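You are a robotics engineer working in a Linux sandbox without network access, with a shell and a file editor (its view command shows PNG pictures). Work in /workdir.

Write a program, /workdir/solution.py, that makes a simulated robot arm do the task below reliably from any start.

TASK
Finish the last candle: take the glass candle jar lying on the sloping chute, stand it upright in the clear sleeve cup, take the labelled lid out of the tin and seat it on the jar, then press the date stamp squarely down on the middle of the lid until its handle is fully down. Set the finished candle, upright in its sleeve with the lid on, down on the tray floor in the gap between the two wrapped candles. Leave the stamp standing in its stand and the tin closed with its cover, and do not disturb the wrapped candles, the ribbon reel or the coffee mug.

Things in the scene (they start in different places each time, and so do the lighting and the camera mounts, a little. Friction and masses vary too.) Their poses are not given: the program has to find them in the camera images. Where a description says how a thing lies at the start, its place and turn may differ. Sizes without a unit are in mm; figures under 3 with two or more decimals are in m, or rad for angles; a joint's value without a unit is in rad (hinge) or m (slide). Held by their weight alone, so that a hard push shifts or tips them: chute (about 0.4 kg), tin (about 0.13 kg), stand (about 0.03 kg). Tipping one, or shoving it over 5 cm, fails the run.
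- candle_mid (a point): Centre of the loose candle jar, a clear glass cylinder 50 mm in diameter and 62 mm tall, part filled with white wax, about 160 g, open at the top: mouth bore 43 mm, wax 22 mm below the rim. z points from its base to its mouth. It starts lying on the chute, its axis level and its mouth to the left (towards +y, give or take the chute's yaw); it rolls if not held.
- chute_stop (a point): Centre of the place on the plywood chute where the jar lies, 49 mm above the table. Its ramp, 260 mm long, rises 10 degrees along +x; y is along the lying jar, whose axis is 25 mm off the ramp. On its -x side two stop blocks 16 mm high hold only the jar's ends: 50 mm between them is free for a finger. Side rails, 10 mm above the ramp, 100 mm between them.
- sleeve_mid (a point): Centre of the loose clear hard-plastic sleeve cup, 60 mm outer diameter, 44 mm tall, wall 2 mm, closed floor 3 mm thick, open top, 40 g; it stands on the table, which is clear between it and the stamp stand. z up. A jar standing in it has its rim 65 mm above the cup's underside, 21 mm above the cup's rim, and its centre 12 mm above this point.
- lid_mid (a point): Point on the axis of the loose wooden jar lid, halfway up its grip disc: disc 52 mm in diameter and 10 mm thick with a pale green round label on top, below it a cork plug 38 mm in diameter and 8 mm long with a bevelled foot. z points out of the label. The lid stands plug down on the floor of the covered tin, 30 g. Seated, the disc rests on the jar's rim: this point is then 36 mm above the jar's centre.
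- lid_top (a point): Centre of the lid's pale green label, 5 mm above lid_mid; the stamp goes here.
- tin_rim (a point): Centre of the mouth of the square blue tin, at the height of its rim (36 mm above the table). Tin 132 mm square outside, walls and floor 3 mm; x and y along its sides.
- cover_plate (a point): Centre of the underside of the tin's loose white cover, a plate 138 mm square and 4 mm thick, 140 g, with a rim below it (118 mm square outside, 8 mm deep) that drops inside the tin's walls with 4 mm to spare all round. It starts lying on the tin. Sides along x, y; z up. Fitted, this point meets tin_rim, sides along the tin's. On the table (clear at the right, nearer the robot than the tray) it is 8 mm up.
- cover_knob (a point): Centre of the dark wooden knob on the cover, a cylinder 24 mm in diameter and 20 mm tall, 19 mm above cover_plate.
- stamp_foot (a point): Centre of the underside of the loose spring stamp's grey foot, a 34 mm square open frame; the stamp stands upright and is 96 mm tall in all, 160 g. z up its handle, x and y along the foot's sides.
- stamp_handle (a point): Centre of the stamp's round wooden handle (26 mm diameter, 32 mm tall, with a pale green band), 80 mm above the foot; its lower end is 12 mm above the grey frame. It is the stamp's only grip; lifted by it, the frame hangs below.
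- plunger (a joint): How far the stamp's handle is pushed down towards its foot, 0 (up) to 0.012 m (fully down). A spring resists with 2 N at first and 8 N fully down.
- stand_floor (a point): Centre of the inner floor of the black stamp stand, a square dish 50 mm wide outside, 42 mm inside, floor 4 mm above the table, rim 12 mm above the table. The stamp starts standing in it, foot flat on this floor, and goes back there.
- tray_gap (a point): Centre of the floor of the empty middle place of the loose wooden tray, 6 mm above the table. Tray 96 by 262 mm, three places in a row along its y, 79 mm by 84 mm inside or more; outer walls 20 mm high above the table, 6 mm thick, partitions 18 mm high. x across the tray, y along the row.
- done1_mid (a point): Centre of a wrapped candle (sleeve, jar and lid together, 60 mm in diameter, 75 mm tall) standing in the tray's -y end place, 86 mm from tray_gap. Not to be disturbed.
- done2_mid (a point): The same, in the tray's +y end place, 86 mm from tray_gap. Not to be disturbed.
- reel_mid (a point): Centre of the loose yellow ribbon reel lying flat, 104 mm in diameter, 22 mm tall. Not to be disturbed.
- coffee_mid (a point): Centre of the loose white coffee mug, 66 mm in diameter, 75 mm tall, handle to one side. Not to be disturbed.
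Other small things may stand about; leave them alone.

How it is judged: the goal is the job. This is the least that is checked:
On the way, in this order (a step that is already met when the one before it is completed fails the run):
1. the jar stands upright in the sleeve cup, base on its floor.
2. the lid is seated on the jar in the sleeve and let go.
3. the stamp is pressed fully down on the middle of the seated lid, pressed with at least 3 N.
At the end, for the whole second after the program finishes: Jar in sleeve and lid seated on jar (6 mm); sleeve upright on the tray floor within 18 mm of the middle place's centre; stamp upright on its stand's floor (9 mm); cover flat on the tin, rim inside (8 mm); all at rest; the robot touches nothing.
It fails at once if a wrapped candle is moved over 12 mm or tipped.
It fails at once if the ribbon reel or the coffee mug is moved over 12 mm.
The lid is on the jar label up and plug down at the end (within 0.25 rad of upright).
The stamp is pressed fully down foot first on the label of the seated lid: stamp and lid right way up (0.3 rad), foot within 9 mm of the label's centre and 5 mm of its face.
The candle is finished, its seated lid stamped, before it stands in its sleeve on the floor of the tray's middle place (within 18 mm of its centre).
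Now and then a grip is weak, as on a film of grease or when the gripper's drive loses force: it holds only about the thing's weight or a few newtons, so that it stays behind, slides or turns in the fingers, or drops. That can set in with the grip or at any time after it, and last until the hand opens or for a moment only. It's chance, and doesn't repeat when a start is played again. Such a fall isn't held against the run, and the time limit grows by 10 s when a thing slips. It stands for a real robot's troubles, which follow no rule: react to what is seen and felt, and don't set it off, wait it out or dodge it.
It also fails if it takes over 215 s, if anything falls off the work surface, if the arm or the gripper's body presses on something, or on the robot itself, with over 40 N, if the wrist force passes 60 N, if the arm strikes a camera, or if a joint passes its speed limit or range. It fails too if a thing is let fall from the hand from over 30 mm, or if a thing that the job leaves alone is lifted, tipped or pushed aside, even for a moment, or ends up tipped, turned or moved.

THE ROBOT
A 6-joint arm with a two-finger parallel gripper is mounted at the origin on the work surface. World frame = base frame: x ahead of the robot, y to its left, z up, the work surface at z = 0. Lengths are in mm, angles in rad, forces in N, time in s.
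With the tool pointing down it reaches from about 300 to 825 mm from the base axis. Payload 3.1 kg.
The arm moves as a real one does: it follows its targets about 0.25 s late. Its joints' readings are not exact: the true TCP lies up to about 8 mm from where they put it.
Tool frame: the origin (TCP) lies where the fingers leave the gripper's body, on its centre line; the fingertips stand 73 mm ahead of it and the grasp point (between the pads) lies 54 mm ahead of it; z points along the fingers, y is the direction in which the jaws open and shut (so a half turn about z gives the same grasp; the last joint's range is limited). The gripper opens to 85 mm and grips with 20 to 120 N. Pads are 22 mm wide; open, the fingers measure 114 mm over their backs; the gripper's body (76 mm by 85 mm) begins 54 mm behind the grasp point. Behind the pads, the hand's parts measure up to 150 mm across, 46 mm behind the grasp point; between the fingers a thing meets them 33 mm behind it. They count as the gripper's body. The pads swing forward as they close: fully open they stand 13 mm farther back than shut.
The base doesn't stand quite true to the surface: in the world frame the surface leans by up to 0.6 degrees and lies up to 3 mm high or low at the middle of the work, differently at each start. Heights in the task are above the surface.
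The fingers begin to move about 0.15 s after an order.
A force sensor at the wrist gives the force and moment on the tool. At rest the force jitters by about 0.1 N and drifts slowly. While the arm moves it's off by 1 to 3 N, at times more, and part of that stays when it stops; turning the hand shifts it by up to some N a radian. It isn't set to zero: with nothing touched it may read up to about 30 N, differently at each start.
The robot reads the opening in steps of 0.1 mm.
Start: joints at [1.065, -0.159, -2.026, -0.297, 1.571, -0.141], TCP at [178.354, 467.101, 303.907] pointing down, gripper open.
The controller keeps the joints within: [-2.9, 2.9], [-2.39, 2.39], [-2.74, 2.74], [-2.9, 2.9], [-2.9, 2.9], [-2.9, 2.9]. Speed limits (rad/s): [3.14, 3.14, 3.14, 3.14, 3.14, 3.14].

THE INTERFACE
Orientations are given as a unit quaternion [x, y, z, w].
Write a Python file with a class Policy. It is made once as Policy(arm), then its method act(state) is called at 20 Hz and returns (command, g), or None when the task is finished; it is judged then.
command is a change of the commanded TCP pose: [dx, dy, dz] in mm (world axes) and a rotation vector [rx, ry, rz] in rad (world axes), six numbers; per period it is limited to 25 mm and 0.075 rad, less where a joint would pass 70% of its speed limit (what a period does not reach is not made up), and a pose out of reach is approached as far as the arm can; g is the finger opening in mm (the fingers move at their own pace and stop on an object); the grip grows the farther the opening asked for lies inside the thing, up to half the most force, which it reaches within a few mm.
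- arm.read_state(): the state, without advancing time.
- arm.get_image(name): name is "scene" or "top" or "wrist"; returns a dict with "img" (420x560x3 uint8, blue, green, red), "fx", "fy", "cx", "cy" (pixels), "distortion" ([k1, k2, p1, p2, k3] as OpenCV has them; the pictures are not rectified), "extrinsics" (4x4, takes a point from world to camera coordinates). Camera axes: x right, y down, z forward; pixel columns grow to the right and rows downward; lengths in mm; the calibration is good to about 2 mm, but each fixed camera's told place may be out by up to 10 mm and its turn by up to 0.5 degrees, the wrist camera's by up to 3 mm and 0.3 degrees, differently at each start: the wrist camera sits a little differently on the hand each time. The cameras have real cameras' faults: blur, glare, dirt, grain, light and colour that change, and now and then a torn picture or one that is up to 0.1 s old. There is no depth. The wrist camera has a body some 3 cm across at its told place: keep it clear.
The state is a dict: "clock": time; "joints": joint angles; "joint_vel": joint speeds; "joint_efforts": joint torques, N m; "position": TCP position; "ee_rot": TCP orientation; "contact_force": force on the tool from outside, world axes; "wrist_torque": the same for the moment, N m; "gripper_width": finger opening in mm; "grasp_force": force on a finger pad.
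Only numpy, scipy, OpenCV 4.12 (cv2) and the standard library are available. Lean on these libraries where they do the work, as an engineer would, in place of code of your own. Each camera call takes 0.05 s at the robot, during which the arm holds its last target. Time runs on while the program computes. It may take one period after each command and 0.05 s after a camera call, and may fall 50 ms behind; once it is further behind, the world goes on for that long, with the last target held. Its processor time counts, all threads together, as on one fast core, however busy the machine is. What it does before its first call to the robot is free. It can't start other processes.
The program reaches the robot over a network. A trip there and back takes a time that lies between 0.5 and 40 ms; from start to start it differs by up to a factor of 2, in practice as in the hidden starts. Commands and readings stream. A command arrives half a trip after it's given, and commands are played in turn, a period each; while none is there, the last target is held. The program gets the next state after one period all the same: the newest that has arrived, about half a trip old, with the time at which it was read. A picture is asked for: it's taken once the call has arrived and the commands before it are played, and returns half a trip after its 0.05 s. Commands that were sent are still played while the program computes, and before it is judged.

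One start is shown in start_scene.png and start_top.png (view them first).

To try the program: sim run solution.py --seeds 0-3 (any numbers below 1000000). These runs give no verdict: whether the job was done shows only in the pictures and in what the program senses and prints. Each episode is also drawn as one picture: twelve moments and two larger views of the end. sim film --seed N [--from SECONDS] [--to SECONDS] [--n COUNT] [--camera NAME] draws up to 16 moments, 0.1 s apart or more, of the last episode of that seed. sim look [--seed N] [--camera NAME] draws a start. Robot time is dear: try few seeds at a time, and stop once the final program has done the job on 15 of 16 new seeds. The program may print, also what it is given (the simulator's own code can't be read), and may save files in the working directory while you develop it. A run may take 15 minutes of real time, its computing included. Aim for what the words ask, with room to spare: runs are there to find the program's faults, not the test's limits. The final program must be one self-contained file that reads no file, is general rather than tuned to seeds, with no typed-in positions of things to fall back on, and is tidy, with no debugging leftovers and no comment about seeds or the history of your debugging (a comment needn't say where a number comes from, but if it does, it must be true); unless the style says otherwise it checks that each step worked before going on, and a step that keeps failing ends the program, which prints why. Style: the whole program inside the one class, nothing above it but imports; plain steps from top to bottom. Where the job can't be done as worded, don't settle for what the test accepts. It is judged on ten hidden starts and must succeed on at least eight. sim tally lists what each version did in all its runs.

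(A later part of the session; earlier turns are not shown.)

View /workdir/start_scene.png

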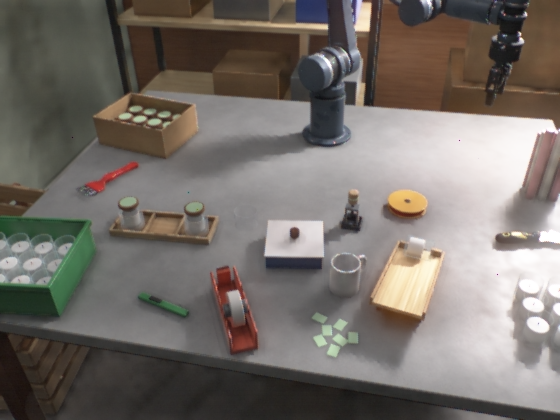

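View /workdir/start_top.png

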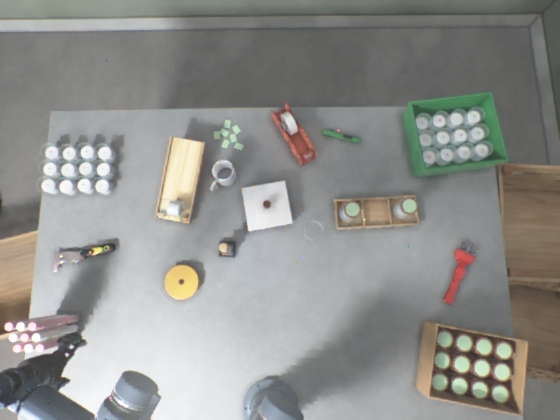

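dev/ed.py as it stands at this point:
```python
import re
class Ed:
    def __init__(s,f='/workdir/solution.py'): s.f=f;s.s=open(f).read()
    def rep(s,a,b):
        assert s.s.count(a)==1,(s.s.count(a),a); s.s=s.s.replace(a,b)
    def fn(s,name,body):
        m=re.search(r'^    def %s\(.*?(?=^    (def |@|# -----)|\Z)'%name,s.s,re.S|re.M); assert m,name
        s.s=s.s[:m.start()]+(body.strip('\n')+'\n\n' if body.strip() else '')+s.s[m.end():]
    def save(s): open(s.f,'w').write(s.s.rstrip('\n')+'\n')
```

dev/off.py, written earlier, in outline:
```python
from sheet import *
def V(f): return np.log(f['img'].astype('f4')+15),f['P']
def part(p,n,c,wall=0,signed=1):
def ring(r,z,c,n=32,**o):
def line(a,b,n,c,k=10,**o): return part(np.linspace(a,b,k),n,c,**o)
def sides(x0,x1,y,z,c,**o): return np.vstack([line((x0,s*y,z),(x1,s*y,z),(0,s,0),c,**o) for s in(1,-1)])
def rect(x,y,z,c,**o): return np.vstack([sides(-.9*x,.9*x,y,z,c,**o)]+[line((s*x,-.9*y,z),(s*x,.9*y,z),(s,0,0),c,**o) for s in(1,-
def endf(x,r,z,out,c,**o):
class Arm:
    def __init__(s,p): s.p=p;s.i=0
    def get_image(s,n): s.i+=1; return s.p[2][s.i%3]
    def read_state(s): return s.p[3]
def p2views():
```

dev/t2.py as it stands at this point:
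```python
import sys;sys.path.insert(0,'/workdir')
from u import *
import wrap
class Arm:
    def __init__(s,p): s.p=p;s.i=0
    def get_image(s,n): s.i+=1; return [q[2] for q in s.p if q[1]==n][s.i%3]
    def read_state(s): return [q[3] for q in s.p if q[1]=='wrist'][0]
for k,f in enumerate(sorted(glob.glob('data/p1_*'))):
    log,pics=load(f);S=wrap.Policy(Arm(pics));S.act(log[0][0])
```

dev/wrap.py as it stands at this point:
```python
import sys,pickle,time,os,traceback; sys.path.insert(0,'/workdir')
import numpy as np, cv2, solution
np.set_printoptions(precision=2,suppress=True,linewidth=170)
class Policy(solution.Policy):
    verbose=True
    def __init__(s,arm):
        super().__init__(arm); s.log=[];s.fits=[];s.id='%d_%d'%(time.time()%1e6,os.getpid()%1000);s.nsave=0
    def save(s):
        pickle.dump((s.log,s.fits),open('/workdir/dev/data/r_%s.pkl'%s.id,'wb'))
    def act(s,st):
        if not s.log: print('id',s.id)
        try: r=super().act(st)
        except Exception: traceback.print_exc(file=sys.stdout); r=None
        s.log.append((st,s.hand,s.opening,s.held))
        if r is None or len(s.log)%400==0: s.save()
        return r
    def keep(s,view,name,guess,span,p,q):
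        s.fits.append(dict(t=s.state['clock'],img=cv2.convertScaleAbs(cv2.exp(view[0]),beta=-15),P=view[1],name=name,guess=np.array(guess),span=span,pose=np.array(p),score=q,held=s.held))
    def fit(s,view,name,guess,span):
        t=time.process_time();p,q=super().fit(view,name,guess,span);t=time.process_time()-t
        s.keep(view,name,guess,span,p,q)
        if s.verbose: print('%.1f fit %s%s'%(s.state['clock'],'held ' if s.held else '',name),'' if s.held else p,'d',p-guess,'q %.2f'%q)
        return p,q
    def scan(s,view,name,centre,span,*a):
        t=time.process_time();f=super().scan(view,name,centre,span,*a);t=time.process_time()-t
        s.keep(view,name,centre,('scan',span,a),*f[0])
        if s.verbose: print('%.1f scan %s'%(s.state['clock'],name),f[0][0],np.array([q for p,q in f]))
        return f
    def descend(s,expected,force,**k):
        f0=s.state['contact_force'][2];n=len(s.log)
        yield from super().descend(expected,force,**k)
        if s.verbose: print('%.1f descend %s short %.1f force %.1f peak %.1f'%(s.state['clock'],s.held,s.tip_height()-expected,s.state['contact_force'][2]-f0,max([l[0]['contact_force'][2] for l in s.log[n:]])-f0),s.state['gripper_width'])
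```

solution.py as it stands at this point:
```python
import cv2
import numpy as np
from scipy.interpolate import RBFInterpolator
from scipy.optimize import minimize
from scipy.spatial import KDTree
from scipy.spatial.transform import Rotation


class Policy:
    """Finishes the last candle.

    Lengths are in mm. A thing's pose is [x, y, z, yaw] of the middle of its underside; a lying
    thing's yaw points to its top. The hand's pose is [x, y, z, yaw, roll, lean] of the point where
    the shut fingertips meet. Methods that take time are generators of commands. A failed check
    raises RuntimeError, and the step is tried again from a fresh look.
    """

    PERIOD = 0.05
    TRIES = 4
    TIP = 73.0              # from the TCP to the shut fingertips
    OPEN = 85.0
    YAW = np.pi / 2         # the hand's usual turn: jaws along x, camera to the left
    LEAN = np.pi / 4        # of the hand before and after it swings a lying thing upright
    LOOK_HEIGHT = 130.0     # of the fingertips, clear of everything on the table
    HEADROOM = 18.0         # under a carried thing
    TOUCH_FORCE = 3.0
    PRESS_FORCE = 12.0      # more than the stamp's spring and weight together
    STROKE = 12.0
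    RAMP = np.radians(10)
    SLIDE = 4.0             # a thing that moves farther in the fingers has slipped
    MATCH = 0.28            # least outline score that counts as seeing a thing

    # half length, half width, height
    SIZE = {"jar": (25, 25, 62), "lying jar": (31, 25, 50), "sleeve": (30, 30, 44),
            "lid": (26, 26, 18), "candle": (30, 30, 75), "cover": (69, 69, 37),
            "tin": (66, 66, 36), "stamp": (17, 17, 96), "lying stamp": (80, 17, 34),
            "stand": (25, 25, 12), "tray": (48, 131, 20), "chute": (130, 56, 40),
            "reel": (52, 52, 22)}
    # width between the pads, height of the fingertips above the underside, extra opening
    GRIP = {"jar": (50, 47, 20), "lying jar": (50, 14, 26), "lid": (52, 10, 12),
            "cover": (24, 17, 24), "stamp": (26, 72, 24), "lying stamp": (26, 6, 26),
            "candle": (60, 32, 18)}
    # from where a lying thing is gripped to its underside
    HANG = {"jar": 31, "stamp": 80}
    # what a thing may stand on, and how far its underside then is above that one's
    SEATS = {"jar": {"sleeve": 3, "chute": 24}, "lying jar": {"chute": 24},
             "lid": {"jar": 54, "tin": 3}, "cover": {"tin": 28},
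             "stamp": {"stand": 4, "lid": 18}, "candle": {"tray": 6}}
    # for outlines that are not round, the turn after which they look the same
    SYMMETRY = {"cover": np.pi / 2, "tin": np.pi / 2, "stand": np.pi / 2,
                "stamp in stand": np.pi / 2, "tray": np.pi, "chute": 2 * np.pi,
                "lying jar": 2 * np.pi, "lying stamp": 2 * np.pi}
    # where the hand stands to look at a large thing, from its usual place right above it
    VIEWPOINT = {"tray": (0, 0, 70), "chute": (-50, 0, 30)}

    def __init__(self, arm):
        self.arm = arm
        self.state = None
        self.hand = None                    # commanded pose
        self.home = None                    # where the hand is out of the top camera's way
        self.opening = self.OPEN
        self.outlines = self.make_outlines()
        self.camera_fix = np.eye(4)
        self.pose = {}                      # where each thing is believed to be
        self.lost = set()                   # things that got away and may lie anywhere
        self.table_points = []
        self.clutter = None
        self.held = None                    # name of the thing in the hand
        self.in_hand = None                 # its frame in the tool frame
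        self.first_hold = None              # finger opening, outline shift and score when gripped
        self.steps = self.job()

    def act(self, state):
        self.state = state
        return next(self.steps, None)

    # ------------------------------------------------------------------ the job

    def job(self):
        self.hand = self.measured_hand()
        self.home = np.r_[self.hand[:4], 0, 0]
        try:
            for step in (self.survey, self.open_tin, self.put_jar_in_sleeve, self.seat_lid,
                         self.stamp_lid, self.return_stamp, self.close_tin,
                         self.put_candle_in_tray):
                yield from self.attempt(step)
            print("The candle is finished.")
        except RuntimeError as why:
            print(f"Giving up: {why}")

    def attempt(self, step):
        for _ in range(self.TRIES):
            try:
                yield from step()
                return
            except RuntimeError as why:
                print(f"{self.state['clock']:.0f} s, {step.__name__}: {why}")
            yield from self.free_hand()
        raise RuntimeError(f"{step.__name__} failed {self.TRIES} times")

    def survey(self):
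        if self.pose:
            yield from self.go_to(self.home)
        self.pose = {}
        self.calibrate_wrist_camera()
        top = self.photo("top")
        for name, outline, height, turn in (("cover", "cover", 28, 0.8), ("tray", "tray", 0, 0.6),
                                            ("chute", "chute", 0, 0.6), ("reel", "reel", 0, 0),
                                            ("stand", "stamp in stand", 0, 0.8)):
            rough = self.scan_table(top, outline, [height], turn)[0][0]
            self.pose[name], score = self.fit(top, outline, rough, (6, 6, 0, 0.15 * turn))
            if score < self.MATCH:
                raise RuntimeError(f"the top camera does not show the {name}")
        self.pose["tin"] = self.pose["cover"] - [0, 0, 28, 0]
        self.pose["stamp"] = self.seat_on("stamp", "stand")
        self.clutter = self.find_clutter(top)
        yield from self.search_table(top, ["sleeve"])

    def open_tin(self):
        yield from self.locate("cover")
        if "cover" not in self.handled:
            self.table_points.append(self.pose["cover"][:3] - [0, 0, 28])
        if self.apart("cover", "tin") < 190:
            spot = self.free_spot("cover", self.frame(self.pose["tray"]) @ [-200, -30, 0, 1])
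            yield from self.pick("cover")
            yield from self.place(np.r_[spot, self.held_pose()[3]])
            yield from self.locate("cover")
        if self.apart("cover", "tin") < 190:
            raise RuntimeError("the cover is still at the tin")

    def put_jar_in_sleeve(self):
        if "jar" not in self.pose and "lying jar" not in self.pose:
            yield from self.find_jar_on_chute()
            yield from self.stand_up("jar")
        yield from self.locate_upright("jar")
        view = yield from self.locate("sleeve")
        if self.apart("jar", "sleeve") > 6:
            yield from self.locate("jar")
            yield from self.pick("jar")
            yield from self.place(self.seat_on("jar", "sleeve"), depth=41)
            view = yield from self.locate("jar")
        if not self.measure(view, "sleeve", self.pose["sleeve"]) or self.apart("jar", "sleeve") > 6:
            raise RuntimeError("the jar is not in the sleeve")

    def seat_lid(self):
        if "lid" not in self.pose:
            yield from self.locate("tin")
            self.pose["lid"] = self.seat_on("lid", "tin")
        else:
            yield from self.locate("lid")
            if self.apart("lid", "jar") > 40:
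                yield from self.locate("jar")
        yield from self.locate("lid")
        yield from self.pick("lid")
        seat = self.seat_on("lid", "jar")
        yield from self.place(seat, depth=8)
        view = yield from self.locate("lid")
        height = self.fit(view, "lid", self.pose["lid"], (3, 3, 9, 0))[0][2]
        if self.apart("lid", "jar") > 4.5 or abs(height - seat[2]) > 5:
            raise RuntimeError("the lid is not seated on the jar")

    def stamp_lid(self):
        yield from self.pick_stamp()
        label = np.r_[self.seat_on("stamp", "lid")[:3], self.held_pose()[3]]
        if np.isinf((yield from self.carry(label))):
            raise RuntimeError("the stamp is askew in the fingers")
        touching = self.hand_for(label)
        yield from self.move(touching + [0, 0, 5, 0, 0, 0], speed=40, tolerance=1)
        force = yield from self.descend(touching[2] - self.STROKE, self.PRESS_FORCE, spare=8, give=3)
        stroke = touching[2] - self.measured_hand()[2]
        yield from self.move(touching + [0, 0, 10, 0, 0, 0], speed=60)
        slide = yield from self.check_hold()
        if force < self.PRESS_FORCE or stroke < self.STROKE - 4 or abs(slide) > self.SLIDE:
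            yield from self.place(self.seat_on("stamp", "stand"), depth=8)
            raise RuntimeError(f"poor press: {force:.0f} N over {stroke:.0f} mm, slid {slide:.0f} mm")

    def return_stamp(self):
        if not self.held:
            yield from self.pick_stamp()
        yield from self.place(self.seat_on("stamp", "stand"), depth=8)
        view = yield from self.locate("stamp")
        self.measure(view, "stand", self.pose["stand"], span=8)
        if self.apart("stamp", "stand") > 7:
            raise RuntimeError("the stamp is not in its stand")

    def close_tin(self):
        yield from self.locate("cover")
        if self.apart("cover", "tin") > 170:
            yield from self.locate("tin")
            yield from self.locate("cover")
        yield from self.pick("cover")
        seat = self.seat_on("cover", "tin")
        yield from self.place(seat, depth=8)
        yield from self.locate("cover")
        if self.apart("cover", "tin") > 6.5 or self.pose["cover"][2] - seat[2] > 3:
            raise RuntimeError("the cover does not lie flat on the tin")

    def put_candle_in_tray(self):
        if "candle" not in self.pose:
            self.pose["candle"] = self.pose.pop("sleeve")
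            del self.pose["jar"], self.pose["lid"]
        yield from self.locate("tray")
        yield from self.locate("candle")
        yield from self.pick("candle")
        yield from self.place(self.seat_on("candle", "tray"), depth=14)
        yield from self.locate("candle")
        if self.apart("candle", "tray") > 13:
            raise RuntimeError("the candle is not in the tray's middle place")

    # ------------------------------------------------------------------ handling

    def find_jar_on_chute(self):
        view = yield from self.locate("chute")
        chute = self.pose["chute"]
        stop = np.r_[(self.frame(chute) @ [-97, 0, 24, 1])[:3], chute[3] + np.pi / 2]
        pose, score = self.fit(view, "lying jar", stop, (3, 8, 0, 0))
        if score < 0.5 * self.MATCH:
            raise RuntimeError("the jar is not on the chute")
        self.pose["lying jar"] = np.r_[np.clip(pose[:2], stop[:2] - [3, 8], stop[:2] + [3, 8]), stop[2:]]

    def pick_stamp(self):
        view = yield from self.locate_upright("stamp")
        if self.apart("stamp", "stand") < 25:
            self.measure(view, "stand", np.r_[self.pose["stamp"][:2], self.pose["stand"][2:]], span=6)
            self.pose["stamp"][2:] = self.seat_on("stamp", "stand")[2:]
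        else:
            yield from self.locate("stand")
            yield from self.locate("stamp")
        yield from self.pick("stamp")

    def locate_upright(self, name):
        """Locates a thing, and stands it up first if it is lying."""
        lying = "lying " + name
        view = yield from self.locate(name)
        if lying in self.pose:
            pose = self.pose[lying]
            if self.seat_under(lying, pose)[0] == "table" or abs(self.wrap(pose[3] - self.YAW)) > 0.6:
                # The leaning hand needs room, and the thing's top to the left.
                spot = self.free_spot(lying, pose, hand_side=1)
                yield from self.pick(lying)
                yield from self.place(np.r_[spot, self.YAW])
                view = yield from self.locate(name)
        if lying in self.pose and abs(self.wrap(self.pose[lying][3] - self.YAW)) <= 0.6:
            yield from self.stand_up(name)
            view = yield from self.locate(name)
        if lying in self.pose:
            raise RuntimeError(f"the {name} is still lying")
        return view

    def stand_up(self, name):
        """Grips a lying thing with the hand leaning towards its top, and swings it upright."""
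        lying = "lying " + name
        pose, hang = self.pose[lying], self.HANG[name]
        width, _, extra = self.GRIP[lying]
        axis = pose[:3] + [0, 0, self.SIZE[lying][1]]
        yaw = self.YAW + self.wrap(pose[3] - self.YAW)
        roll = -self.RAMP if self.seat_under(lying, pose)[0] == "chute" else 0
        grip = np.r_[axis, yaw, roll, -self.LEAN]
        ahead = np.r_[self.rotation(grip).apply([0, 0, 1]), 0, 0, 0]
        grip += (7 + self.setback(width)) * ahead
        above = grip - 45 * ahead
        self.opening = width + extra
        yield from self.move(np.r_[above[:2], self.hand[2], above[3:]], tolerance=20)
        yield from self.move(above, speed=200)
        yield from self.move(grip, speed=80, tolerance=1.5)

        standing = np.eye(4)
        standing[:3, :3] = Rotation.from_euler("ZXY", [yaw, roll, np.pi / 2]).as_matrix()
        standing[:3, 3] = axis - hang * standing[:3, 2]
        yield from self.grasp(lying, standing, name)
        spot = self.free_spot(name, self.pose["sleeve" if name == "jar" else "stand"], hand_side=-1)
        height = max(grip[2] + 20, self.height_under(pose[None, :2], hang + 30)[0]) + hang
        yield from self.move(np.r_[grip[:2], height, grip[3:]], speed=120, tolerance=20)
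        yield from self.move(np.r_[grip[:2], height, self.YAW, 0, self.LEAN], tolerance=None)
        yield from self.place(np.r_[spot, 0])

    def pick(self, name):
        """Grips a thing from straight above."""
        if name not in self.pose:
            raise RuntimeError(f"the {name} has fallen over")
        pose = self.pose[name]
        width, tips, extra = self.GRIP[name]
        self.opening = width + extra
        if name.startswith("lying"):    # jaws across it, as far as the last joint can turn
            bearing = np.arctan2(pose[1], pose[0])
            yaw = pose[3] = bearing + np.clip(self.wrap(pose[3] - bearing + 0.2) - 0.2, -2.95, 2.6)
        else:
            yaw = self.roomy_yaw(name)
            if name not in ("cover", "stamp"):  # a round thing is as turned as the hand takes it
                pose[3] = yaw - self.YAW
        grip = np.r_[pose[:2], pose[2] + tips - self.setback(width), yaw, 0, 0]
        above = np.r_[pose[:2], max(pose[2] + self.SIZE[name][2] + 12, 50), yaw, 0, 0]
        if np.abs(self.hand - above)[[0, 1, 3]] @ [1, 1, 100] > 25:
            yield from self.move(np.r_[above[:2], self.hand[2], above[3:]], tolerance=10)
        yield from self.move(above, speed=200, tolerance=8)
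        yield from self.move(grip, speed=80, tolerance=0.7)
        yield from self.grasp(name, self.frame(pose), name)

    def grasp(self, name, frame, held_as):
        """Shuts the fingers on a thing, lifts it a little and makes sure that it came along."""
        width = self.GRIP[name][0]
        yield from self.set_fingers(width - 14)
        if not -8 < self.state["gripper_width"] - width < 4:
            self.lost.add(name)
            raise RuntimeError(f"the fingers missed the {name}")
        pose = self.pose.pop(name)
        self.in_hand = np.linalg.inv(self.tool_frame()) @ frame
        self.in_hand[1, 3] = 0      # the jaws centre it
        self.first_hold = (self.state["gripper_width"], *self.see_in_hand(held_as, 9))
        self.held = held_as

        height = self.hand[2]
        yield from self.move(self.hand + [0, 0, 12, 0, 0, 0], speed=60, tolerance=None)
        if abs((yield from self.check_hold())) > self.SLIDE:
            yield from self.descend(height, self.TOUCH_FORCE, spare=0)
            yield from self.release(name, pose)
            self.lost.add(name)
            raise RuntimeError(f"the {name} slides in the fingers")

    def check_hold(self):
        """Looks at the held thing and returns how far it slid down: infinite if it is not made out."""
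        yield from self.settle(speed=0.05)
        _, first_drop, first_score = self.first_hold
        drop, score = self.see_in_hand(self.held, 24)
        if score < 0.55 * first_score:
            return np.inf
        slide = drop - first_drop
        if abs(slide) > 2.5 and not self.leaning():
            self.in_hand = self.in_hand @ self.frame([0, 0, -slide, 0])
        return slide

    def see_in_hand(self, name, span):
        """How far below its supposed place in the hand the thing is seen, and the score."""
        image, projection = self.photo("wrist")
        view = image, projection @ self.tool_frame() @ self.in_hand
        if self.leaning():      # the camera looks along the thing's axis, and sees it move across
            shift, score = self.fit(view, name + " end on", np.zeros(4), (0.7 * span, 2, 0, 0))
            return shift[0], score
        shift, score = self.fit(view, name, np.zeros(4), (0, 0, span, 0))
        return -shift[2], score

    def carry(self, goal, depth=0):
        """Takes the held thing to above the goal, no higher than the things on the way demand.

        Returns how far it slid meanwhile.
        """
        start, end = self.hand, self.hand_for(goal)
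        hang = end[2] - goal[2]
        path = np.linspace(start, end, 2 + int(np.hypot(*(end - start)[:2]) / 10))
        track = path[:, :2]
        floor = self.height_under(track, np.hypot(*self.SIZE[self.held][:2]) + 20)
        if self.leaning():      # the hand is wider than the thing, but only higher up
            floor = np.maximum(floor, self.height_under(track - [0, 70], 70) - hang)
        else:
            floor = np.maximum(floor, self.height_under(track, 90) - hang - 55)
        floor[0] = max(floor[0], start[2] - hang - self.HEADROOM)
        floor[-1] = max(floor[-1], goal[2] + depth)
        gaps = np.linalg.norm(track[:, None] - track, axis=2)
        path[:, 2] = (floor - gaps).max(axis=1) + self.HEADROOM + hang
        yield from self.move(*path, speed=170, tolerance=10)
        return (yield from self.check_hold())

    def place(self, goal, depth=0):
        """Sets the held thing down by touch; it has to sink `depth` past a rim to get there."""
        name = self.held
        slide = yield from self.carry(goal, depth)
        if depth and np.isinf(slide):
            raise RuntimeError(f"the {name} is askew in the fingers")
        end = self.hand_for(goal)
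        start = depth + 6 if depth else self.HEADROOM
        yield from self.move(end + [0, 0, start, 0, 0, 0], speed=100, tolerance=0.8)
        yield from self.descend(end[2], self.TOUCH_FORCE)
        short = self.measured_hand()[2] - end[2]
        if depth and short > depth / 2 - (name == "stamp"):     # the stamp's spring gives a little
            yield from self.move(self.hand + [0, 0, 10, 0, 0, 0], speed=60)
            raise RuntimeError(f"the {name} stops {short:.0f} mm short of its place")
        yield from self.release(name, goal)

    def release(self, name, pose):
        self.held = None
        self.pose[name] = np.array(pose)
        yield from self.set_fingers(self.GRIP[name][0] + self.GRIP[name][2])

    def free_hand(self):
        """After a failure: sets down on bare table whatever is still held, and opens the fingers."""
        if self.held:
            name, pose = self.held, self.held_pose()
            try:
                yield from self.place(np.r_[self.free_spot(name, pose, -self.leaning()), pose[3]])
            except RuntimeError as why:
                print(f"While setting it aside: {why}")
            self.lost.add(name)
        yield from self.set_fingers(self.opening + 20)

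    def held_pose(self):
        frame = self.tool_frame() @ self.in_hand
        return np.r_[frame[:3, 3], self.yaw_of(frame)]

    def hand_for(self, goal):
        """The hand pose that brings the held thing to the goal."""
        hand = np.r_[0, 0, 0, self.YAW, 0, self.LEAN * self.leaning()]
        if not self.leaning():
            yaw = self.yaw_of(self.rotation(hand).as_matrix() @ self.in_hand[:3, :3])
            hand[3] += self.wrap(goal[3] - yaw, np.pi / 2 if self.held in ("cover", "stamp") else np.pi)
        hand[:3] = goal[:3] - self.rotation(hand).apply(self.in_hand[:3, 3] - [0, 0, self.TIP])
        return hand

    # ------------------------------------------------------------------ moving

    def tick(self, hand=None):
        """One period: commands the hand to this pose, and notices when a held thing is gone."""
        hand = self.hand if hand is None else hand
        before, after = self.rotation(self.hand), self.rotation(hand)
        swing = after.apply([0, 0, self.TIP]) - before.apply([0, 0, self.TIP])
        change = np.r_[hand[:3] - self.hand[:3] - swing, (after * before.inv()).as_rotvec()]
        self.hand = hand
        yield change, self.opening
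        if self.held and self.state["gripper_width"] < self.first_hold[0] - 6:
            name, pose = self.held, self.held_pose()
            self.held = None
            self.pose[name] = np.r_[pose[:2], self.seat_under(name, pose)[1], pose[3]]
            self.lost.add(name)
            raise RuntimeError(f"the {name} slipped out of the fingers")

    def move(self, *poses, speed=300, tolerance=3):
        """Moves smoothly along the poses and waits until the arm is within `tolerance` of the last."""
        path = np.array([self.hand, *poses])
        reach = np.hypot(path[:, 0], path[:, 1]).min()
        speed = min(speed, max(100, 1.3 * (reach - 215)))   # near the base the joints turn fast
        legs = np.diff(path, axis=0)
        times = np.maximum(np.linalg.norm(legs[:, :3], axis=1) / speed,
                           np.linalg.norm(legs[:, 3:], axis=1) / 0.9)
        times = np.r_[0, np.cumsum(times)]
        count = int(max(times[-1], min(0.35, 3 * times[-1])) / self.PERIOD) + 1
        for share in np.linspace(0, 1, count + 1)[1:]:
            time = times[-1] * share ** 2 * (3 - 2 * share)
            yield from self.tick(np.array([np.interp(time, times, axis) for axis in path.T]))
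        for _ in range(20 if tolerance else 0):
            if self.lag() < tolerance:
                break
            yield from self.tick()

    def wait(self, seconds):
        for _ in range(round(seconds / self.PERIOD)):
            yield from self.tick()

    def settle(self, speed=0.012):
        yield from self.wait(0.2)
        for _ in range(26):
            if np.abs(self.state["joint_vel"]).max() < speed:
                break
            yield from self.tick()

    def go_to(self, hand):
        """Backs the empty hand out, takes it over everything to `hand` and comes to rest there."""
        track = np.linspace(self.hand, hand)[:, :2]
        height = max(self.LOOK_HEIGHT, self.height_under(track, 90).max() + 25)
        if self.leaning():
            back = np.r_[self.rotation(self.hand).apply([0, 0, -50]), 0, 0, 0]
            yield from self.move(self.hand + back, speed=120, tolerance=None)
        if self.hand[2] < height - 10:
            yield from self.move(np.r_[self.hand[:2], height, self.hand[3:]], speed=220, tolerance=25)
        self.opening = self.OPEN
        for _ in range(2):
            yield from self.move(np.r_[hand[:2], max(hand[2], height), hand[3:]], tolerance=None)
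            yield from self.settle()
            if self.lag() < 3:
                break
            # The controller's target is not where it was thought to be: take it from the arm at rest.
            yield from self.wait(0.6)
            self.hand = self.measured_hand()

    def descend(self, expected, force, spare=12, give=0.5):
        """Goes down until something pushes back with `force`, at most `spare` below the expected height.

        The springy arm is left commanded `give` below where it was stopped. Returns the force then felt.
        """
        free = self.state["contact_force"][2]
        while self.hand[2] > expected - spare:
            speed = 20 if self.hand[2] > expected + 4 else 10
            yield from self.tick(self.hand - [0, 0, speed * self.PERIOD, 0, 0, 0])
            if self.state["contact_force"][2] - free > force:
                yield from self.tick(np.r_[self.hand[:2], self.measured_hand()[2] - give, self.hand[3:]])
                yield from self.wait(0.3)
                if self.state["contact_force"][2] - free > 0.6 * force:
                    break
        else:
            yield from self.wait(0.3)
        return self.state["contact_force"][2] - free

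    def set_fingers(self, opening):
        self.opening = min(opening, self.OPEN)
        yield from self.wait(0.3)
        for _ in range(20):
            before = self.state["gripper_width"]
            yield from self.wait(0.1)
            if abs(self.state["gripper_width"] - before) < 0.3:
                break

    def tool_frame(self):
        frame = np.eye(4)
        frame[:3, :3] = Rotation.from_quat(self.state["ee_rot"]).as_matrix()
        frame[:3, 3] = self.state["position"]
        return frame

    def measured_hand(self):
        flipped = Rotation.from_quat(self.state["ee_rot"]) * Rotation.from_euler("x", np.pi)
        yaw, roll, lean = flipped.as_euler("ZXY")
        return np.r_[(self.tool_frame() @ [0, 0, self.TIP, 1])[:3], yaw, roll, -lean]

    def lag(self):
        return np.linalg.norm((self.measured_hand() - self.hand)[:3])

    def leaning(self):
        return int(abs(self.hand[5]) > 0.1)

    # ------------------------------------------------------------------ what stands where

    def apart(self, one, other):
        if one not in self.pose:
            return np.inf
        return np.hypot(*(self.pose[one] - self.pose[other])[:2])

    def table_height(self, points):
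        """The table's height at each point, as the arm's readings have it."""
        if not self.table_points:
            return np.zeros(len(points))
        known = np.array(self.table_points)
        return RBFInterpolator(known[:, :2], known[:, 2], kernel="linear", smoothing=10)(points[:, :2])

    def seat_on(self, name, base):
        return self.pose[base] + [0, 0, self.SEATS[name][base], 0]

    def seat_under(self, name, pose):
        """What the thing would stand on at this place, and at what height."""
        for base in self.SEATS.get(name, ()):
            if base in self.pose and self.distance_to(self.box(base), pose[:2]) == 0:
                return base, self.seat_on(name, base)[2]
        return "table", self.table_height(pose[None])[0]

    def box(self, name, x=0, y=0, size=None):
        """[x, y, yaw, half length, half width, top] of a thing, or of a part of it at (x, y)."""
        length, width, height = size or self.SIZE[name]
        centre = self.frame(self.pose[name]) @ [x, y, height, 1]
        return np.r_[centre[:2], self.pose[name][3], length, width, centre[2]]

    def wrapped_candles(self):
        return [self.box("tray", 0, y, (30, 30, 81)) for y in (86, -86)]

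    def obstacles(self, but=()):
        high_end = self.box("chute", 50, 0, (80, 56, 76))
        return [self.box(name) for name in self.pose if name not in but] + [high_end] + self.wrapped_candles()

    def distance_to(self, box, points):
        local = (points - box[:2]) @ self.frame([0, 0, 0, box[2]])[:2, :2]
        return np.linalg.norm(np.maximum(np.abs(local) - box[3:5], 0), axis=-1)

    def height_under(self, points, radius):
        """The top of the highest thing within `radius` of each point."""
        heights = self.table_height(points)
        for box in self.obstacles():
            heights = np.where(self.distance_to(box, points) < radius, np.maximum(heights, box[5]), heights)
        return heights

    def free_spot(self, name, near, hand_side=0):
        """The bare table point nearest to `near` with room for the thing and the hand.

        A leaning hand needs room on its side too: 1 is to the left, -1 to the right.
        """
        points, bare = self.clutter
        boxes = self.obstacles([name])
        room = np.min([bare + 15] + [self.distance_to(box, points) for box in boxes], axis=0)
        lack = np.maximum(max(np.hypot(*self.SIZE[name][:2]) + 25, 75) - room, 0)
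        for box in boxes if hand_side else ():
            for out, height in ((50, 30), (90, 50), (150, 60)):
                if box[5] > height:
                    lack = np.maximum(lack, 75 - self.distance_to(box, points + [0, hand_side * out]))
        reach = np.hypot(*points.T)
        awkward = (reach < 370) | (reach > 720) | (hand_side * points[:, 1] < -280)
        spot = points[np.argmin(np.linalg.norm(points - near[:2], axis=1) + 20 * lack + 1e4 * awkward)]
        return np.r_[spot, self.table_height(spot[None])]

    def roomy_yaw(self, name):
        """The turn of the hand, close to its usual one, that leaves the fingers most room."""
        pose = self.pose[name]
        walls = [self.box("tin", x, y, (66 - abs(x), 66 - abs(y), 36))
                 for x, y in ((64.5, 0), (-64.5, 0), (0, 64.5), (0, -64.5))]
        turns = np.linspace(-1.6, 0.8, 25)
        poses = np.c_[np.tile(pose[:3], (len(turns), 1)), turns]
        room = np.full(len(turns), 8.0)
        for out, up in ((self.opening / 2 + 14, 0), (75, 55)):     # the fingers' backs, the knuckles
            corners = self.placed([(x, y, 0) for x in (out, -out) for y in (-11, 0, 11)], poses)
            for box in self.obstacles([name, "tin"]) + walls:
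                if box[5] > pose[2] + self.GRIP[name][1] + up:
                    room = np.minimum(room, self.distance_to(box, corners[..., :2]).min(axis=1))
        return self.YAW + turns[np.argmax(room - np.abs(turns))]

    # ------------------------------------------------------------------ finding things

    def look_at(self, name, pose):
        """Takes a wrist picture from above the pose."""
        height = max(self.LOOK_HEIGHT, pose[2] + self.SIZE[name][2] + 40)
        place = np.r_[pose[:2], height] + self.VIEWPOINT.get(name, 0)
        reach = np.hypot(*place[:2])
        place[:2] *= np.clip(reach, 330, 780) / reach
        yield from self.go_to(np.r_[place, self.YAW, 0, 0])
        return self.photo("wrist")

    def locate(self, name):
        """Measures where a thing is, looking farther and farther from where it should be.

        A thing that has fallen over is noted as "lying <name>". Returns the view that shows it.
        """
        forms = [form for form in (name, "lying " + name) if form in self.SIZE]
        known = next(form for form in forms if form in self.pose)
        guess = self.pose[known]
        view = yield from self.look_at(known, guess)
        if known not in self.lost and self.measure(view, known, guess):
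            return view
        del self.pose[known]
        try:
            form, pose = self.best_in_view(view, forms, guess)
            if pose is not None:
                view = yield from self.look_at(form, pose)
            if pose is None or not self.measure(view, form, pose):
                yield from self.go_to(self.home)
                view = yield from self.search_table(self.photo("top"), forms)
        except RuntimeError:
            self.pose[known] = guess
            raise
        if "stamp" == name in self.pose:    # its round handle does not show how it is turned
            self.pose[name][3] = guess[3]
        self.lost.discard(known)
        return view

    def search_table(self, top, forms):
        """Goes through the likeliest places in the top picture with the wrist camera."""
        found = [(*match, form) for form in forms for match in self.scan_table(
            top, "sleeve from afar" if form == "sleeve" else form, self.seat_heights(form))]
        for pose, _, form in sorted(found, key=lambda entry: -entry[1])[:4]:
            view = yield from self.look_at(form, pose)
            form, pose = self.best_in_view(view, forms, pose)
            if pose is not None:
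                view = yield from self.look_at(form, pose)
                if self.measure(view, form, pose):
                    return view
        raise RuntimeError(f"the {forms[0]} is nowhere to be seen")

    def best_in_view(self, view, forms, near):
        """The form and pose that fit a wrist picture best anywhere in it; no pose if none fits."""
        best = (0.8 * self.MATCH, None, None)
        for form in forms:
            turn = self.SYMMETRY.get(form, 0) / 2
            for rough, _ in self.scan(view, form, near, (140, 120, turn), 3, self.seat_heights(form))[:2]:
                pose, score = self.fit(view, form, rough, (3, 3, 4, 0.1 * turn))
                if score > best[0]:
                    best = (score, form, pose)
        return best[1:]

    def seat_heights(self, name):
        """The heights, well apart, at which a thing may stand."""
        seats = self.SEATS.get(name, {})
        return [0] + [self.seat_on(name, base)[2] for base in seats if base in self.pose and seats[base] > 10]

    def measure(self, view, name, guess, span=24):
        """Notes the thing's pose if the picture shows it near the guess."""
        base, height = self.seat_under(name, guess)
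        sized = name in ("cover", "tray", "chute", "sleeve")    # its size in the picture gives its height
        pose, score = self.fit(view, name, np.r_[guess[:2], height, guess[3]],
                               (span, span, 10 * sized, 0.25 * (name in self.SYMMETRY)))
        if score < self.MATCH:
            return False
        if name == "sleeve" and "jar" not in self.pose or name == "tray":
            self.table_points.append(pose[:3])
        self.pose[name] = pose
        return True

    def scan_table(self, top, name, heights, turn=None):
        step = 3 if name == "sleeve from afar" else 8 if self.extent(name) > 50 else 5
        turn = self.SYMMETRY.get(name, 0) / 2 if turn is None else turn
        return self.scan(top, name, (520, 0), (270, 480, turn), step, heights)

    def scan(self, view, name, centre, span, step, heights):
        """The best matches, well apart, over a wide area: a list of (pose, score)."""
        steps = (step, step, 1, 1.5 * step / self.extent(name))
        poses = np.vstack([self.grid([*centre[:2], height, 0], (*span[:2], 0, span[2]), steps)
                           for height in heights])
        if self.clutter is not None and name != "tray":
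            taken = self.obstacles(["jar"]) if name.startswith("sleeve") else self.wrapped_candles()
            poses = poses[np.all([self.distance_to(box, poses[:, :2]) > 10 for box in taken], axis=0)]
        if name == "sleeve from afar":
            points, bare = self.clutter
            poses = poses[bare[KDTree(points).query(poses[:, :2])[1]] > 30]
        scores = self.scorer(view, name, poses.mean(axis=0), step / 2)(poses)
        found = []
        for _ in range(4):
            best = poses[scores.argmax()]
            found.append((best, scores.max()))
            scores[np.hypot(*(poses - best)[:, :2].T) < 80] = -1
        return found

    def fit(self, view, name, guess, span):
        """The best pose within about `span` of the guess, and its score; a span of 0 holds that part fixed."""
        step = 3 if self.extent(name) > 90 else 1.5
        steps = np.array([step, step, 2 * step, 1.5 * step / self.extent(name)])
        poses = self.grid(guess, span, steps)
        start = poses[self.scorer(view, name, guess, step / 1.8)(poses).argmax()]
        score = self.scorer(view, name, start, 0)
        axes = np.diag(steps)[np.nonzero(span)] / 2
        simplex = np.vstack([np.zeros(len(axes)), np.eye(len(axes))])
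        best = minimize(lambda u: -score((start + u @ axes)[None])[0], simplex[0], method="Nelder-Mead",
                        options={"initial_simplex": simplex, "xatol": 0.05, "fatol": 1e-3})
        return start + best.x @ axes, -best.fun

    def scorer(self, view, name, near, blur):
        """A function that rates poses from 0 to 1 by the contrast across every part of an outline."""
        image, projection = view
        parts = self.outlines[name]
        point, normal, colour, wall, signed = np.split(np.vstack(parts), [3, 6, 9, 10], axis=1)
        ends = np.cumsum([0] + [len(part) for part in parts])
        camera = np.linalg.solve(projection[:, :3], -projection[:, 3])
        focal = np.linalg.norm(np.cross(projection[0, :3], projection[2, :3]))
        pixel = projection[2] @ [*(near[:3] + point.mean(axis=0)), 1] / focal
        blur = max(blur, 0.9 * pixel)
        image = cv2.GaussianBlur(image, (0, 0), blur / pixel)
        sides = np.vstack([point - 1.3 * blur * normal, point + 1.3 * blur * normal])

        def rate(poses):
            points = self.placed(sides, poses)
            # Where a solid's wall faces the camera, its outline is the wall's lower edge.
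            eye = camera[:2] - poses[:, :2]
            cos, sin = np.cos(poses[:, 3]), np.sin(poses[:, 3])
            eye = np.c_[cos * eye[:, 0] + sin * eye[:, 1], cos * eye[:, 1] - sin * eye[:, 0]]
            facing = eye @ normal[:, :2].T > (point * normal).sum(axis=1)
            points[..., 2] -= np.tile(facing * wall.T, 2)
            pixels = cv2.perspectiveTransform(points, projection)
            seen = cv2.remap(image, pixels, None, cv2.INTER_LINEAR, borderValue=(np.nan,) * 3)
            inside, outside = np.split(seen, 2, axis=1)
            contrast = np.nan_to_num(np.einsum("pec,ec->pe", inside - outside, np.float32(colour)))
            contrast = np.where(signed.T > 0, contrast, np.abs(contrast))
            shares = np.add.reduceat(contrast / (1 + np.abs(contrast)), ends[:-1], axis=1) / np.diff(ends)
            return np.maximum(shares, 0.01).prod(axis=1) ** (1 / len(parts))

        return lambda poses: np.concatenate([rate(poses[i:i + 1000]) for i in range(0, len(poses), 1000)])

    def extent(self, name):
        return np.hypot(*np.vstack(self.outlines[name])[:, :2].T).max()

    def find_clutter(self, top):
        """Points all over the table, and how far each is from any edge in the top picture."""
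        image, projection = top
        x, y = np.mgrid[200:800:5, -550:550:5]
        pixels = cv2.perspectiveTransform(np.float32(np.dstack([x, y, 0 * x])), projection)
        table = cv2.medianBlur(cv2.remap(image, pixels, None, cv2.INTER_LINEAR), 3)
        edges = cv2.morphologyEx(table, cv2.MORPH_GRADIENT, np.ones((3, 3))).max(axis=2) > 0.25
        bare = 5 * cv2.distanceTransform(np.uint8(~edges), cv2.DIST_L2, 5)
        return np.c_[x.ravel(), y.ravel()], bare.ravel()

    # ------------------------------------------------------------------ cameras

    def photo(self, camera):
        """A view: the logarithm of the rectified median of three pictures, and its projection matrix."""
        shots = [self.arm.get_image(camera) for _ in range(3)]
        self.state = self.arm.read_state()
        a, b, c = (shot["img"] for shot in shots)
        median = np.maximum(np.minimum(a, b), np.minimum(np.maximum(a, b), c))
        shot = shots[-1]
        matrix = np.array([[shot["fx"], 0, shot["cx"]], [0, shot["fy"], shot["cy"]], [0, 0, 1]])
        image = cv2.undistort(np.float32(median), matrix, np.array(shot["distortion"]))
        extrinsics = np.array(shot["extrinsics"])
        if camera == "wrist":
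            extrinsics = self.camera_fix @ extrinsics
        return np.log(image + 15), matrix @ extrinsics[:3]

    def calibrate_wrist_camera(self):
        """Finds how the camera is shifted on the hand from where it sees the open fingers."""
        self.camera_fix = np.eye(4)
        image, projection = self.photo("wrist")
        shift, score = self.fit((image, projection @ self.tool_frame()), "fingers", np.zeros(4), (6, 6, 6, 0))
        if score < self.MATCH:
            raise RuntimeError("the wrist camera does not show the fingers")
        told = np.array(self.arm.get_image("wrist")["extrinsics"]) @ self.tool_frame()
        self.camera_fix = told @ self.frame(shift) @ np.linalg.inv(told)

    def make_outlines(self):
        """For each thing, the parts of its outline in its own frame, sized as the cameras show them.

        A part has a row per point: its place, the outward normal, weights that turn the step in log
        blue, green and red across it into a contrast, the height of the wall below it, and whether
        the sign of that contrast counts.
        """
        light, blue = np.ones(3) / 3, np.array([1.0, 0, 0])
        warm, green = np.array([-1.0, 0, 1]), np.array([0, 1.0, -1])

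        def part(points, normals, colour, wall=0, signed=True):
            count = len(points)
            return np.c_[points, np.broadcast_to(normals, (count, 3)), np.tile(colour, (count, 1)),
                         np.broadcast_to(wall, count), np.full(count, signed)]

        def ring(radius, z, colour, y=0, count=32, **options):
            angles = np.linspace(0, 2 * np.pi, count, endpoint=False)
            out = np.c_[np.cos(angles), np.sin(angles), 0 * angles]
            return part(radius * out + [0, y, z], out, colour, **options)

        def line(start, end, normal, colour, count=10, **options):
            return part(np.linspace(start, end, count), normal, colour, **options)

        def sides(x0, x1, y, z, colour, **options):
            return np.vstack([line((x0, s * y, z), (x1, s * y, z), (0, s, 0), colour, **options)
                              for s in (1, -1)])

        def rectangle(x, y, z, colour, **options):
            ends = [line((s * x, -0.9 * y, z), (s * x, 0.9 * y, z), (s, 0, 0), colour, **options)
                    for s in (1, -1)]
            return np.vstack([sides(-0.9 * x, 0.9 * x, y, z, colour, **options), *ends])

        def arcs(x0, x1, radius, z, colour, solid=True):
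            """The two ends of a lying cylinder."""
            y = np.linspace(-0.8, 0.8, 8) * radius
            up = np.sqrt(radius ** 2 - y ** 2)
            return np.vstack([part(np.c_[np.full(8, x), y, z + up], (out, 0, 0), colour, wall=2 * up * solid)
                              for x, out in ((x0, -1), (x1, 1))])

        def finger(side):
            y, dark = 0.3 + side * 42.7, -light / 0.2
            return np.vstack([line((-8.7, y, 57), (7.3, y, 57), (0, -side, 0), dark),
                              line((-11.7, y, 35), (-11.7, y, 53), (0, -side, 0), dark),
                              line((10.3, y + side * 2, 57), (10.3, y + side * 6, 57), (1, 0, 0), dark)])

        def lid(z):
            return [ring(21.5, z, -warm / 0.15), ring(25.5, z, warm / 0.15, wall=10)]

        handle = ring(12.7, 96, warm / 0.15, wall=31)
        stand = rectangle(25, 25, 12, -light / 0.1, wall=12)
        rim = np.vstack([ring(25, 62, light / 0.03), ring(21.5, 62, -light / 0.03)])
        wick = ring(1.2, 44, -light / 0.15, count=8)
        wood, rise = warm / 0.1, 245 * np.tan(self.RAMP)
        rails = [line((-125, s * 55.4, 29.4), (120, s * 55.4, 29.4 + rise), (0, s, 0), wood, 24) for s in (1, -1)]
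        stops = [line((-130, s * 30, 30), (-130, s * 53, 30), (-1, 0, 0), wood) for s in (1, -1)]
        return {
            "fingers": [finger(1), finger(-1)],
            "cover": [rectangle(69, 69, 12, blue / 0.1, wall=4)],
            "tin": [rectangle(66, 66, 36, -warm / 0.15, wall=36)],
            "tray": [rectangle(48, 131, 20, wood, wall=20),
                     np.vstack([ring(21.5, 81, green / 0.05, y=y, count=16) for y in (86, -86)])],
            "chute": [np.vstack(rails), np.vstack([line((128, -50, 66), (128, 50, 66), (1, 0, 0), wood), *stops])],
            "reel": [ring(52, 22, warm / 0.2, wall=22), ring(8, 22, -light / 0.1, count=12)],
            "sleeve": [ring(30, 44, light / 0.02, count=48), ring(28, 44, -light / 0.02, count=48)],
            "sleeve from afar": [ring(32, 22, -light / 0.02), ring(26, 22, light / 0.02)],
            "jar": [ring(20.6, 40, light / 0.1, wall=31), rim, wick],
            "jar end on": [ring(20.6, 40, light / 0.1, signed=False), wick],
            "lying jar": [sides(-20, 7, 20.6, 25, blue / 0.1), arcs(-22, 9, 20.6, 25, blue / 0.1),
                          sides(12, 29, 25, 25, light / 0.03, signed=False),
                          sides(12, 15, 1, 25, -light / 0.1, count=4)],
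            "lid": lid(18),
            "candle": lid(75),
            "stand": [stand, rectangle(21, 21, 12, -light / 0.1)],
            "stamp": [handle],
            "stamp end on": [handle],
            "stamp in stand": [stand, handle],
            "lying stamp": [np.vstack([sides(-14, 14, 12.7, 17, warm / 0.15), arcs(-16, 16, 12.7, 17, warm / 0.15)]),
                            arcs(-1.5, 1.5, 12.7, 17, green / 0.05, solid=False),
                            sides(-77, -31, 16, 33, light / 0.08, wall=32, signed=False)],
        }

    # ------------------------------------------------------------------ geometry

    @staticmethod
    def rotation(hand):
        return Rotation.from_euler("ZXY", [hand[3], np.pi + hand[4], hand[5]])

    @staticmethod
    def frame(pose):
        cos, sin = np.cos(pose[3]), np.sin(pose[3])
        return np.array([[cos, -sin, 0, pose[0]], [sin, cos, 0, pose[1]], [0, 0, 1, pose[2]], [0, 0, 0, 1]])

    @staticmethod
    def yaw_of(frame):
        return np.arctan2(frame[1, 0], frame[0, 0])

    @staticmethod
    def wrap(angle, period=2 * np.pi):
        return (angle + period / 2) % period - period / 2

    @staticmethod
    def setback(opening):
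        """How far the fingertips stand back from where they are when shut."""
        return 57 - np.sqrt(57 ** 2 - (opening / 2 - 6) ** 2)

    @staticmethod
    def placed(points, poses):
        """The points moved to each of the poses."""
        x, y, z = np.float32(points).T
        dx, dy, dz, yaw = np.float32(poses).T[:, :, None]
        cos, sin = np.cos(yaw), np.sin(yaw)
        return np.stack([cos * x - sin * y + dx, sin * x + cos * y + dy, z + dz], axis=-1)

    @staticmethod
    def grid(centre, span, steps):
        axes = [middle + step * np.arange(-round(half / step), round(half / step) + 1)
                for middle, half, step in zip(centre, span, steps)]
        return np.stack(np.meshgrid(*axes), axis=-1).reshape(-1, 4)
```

```bash
cd /workdir/dev; python3 - <<'E'
from ed import Ed
e=Ed()
e.rep('''        if name == "sleeve" and "jar" not in self.pose or name == "tray":
            self.table_points.append(pose[:3])
''','''        new_place = all(np.hypot(*(pose[:2] - point[:2])) > 50 for point in self.table_points)
        if sized and new_place and name != "chute":
            self.table_points.append(pose[:3] - [0, 0, self.SEATS.get(name, {}).get(base, 0)])
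''')
e.rep('''        if "cover" not in self.handled:
            self.table_points.append(self.pose["cover"][:3] - [0, 0, 28])
''','')
e.rep('''            self.pose["stamp"][2:] = self.seat_on("stamp", "stand")[2:]
''','''            self.measure(view, "stamp", np.r_[self.pose["stamp"][:3], self.pose["stand"][3]], span=6)
''')
e.save()
e=Ed('wrap.py')
e.rep("yield from super().descend(expected,force,**k)","f=yield from super().descend(expected,force,**k)")
e.rep("s.tip_height()","s.measured_hand()[2]")
e.rep("-f0),s.state['gripper_width'])\n","-f0),s.state['gripper_width'])\n        return f\n")
e.save()
E
cat > t5.py <<'E'
from off import *
import time
D=p2views();F=allfits('r_218')
S.pose=dict(tray=np.array([900,-900,0,0.]),chute=np.array([900,900,0,0.]))
def both(f,forms,near,zs,lab):
    r=[]
    for form in forms:
        turn=S.SYMMETRY.get(form,0)/2;t=time.time()
        c=[S.fit(V(f),form,ro,(3,3,4,.1*turn)) for ro,_ in S.scan(V(f),form,near,(140,120,turn),3,zs)[:2]]
        p,q=max(c,key=lambda e:e[1]);r.append('%s %s %.2f (2nd %.2f) %.1fs'%(form,p.round(1),q,min(e[1] for e in c),time.time()-t))
    print(lab,*r,sep=' | ')
for d in D: both(d['jar'],['jar','lying jar'],d['jar']['guess'],[24],'LY')
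seen=set()
for r,f in F:
    k=(r,f['t'])
    if f['held'] or k in seen: continue
    if f['name'] in('jar','lying jar') and f['t']<50: seen.add(k);both(f,['jar','lying jar'],f['pose'],[24 if f['t']<22 else 0],'LY' if f['t']<22 else 'ST')
    if f['name'] in('stamp','lying stamp') and f['t']>1: seen.add(k);both(f,['stamp','lying stamp'],f['pose'],[0],'LY' if f['t']>100 else 'ST')
for r,f in F:
    if f['held']=='jar':
        e=20<f['t']<31; p,q=S.fit(V(f),'jar end on' if e else 'jar',np.zeros(4),(17,2,0,0) if e else (0,0,24,0));print(r,f['t'],e,p,round(q,2))
E
python3 t5.py; python3 t2.py | grep -E "fit|Error|File" | grep -v fingers | awk '{print $3,$NF}' | paste - - - - -
```

```text
LY | jar [491.2 261.   24.6   0. ] 0.16 (2nd 0.15) 1.2s | lying jar [471.2 285.1  29.9   1.4] 0.64 (2nd 0.21) 12.5s
LY | jar [487.  256.6  17.9   0. ] 0.17 (2nd 0.09) 0.7s | lying jar [462.3 276.5  25.8   1.6] 0.60 (2nd 0.39) 10.9s
LY | jar [506.4 323.6  28.2   0. ] 0.14 (2nd 0.13) 0.3s | lying jar [481.4 314.7  30.2   1.3] 0.61 (2nd 0.28) 5.9s
LY | jar [517.6 293.5  37.2   0. ] 0.16 (2nd 0.07) 0.4s | lying jar [498.8 301.6  22.9   1.8] 0.47 (2nd 0.23) 7.5s
LY | jar [349.1 219.6  24.    0. ] 0.15 (2nd 0.12) 0.3s | lying jar [481.  314.5  28.8   1.3] 0.69 (2nd 0.31) 5.5s
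ST | jar [413.6 191.7   0.2   0. ] 0.59 (2nd 0.13) 0.3s | lying jar [466.9 278.9   0.4   2.9] 0.31 (2nd 0.31) 6.3s
ST | jar [413.8 192.3   1.1   0. ] 0.58 (2nd 0.16) 0.3s | lying jar [467.4 279.    4.2   3. ] 0.34 (2nd 0.27) 5.7s
ST | jar [421.6  71.9   2.5   0. ] 0.48 (2nd 0.16) 0.2s | lying jar [529.  -11.   -0.1  -1.4] 0.34 (2nd 0.27) 6.1s
ST | stamp [ 507.1 -125.9    0.     0. ] 0.48 (2nd 0.25) 0.1s | lying stamp [ 568.4 -244.3    3.2   -1.6] 0.27 (2nd 0.26) 13.0s
LY | jar [398.7 242.9  24.7   0. ] 0.21 (2nd 0.16) 0.2s | lying jar [499.4 301.4  24.5   1.8] 0.44 (2nd 0.42) 4.7s
ST | jar [368.3  40.1   0.7   0. ] 0.61 (2nd 0.15) 0.2s | lying jar [503.7 -62.4  -3.   -3.1] 0.41 (2nd 0.30) 3.7s
ST | jar [425.5 149.9   2.8   0. ] 0.56 (2nd 0.19) 0.2s | lying jar [526.1  69.8  -2.2   2.5] 0.41 (2nd 0.34) 4.1s
ST | stamp [468.6 -78.1  -2.1   0. ] 0.45 (2nd 0.22) 0.1s | lying stamp [ 610.1 -184.5    0.2    1.1] 0.25 (2nd 0.19) 9.8s
ST | stamp [440.1  17.   -8.4   0. ] 0.48 (2nd 0.28) 0.2s | lying stamp [514.9  29.6   0.7   1.5] 0.19 (2nd 0.19) 9.9s
ST | stamp [440.4  17.4  -7.3   0. ] 0.48 (2nd 0.25) 0.2s | lying stamp [441.1 -26.6   0.3   1.8] 0.19 (2nd 0.18) 10.3s
LY | stamp [ 576.9 -135.    -0.6    0. ] 0.20 (2nd 0.18) 0.1s | lying stamp [341.2 -81.9  -3.   -3. ] 0.48 (2nd 0.13) 9.0s
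LY | stamp [347.6 -55.   -3.2   0. ] 0.24 (2nd 0.08) 0.1s | lying stamp [342.7 -79.6   0.3  -3. ] 0.51 (2nd 0.10) 12.2s
LY | stamp [347.5 -54.5  -1.2   0. ] 0.23 (2nd 0.09) 0.2s | lying stamp [342.6 -79.9  -0.9  -3. ] 0.50 (2nd 0.12) 12.9s
LY | stamp [348.9 -72.5  -3.2   0. ] 0.36 (2nd 0.11) 0.2s | lying stamp [343.1 -80.2   3.8  -3. ] 0.55 (2nd 0.09) 14.0s
LY | stamp [346.5 -67.4  -2.4   0. ] 0.31 (2nd 0.11) 0.2s | lying stamp [342.9 -79.8   0.6  -3. ] 0.55 (2nd 0.11) 14.6s
LY | jar [496.7 301.4  29.7   0. ] 0.15 (2nd 0.11) 0.4s | lying jar [473.  285.9  27.2   1.4] 0.64 (2nd 0.21) 6.8s
ST | jar [371.1 405.4   0.2   0. ] 0.54 (2nd 0.21) 0.3s | lying jar [509.6 313.8   3.5   2.5] 0.35 (2nd 0.29) 7.1s
ST | jar [371.3 405.9  -0.5   0. ] 0.53 (2nd 0.21) 0.5s | lying jar [370.7 403.7  -1.7  -1.7] 0.32 (2nd 0.30) 7.3s
ST | jar [371.3 405.9  -0.3   0. ] 0.53 (2nd 0.21) 0.4s | lying jar [502.  295.4   2.7   3. ] 0.37 (2nd 0.31) 7.2s
218028_319 24.6833 True [4.133 0.322 0.    0.   ] 0.58
218028_319 25.4 True [14.041  0.557  0.     0.   ] 0.49
218028_319 27.975 True [15.846 -0.329  0.     0.   ] 0.65
218028_319 36.0 False [ 0.     0.    -2.062  0.   ] 0.34
218028_319 36.8167 False [0. 0. 0. 0.] 0.26
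218028_319 38.2917 False [0.    0.    1.125 0.   ] 0.39
218456_58 24.775 True [-0.371 -2.606  0.     0.   ] 0.53
218456_58 25.5417 True [ 2.276 -0.602  0.     0.   ] 0.54
218456_58 30.1083 True [ 2.113 -0.883  0.     0.   ] 0.54
218456_58 39.625 False [ 0.     0.    -1.266  0.   ] 0.2
218456_58 40.4917 False [ 0.     0.    -0.469  0.   ] 0.09
218456_58 42.0167 False [0.    0.    0.094 0.   ] 0.1
218456_59 24.4917 True [-5.617 -0.836  0.     0.   ] 0.59
218456_59 25.2 True [1.451 0.16  0.    0.   ] 0.56
218456_59 29.2083 True [ 0.566 -0.457  0.     0.   ] 0.7
218456_59 37.5417 False [0.    0.    4.266 0.   ] 0.4
218456_59 38.3 False [0.    0.    3.656 0.   ] 0.39
218456_59 52.7167 False [0.    0.    6.703 0.   ] 0.05
218456_59 53.525 False [0.    0.    6.188 0.   ] 0.03
218456_59 70.8167 False [0.    0.    6.656 0.   ] 0.05
218456_59 71.625 False [0. 0. 6. 0.] 0.05
218456_59 89.4083 False [0.   0.   6.75 0.  ] 0.05
218456_59 90.2167 False [0.    0.    6.281 0.   ] 0.05
cover 0.70	tray 0.63	chute 0.55	reel 0.65	stamp 0.54
cover 0.79	tray 0.68	chute 0.58	reel 0.70	stamp 0.65
cover 0.72	tray 0.69	chute 0.50	reel 0.67	stamp 0.59
cover 0.74	tray 0.67	chute 0.58	reel 0.68	stamp 0.63
cover 0.75	tray 0.70	chute 0.57	reel 0.68	stamp 0.57
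cover 0.76	tray 0.68	chute 0.57	reel 0.69	stamp 0.53
cover 0.63	tray 0.61	chute 0.50	reel 0.68	stamp 0.60
cover 0.76	tray 0.70	chute 0.57	reel 0.68	stamp 0.62
```

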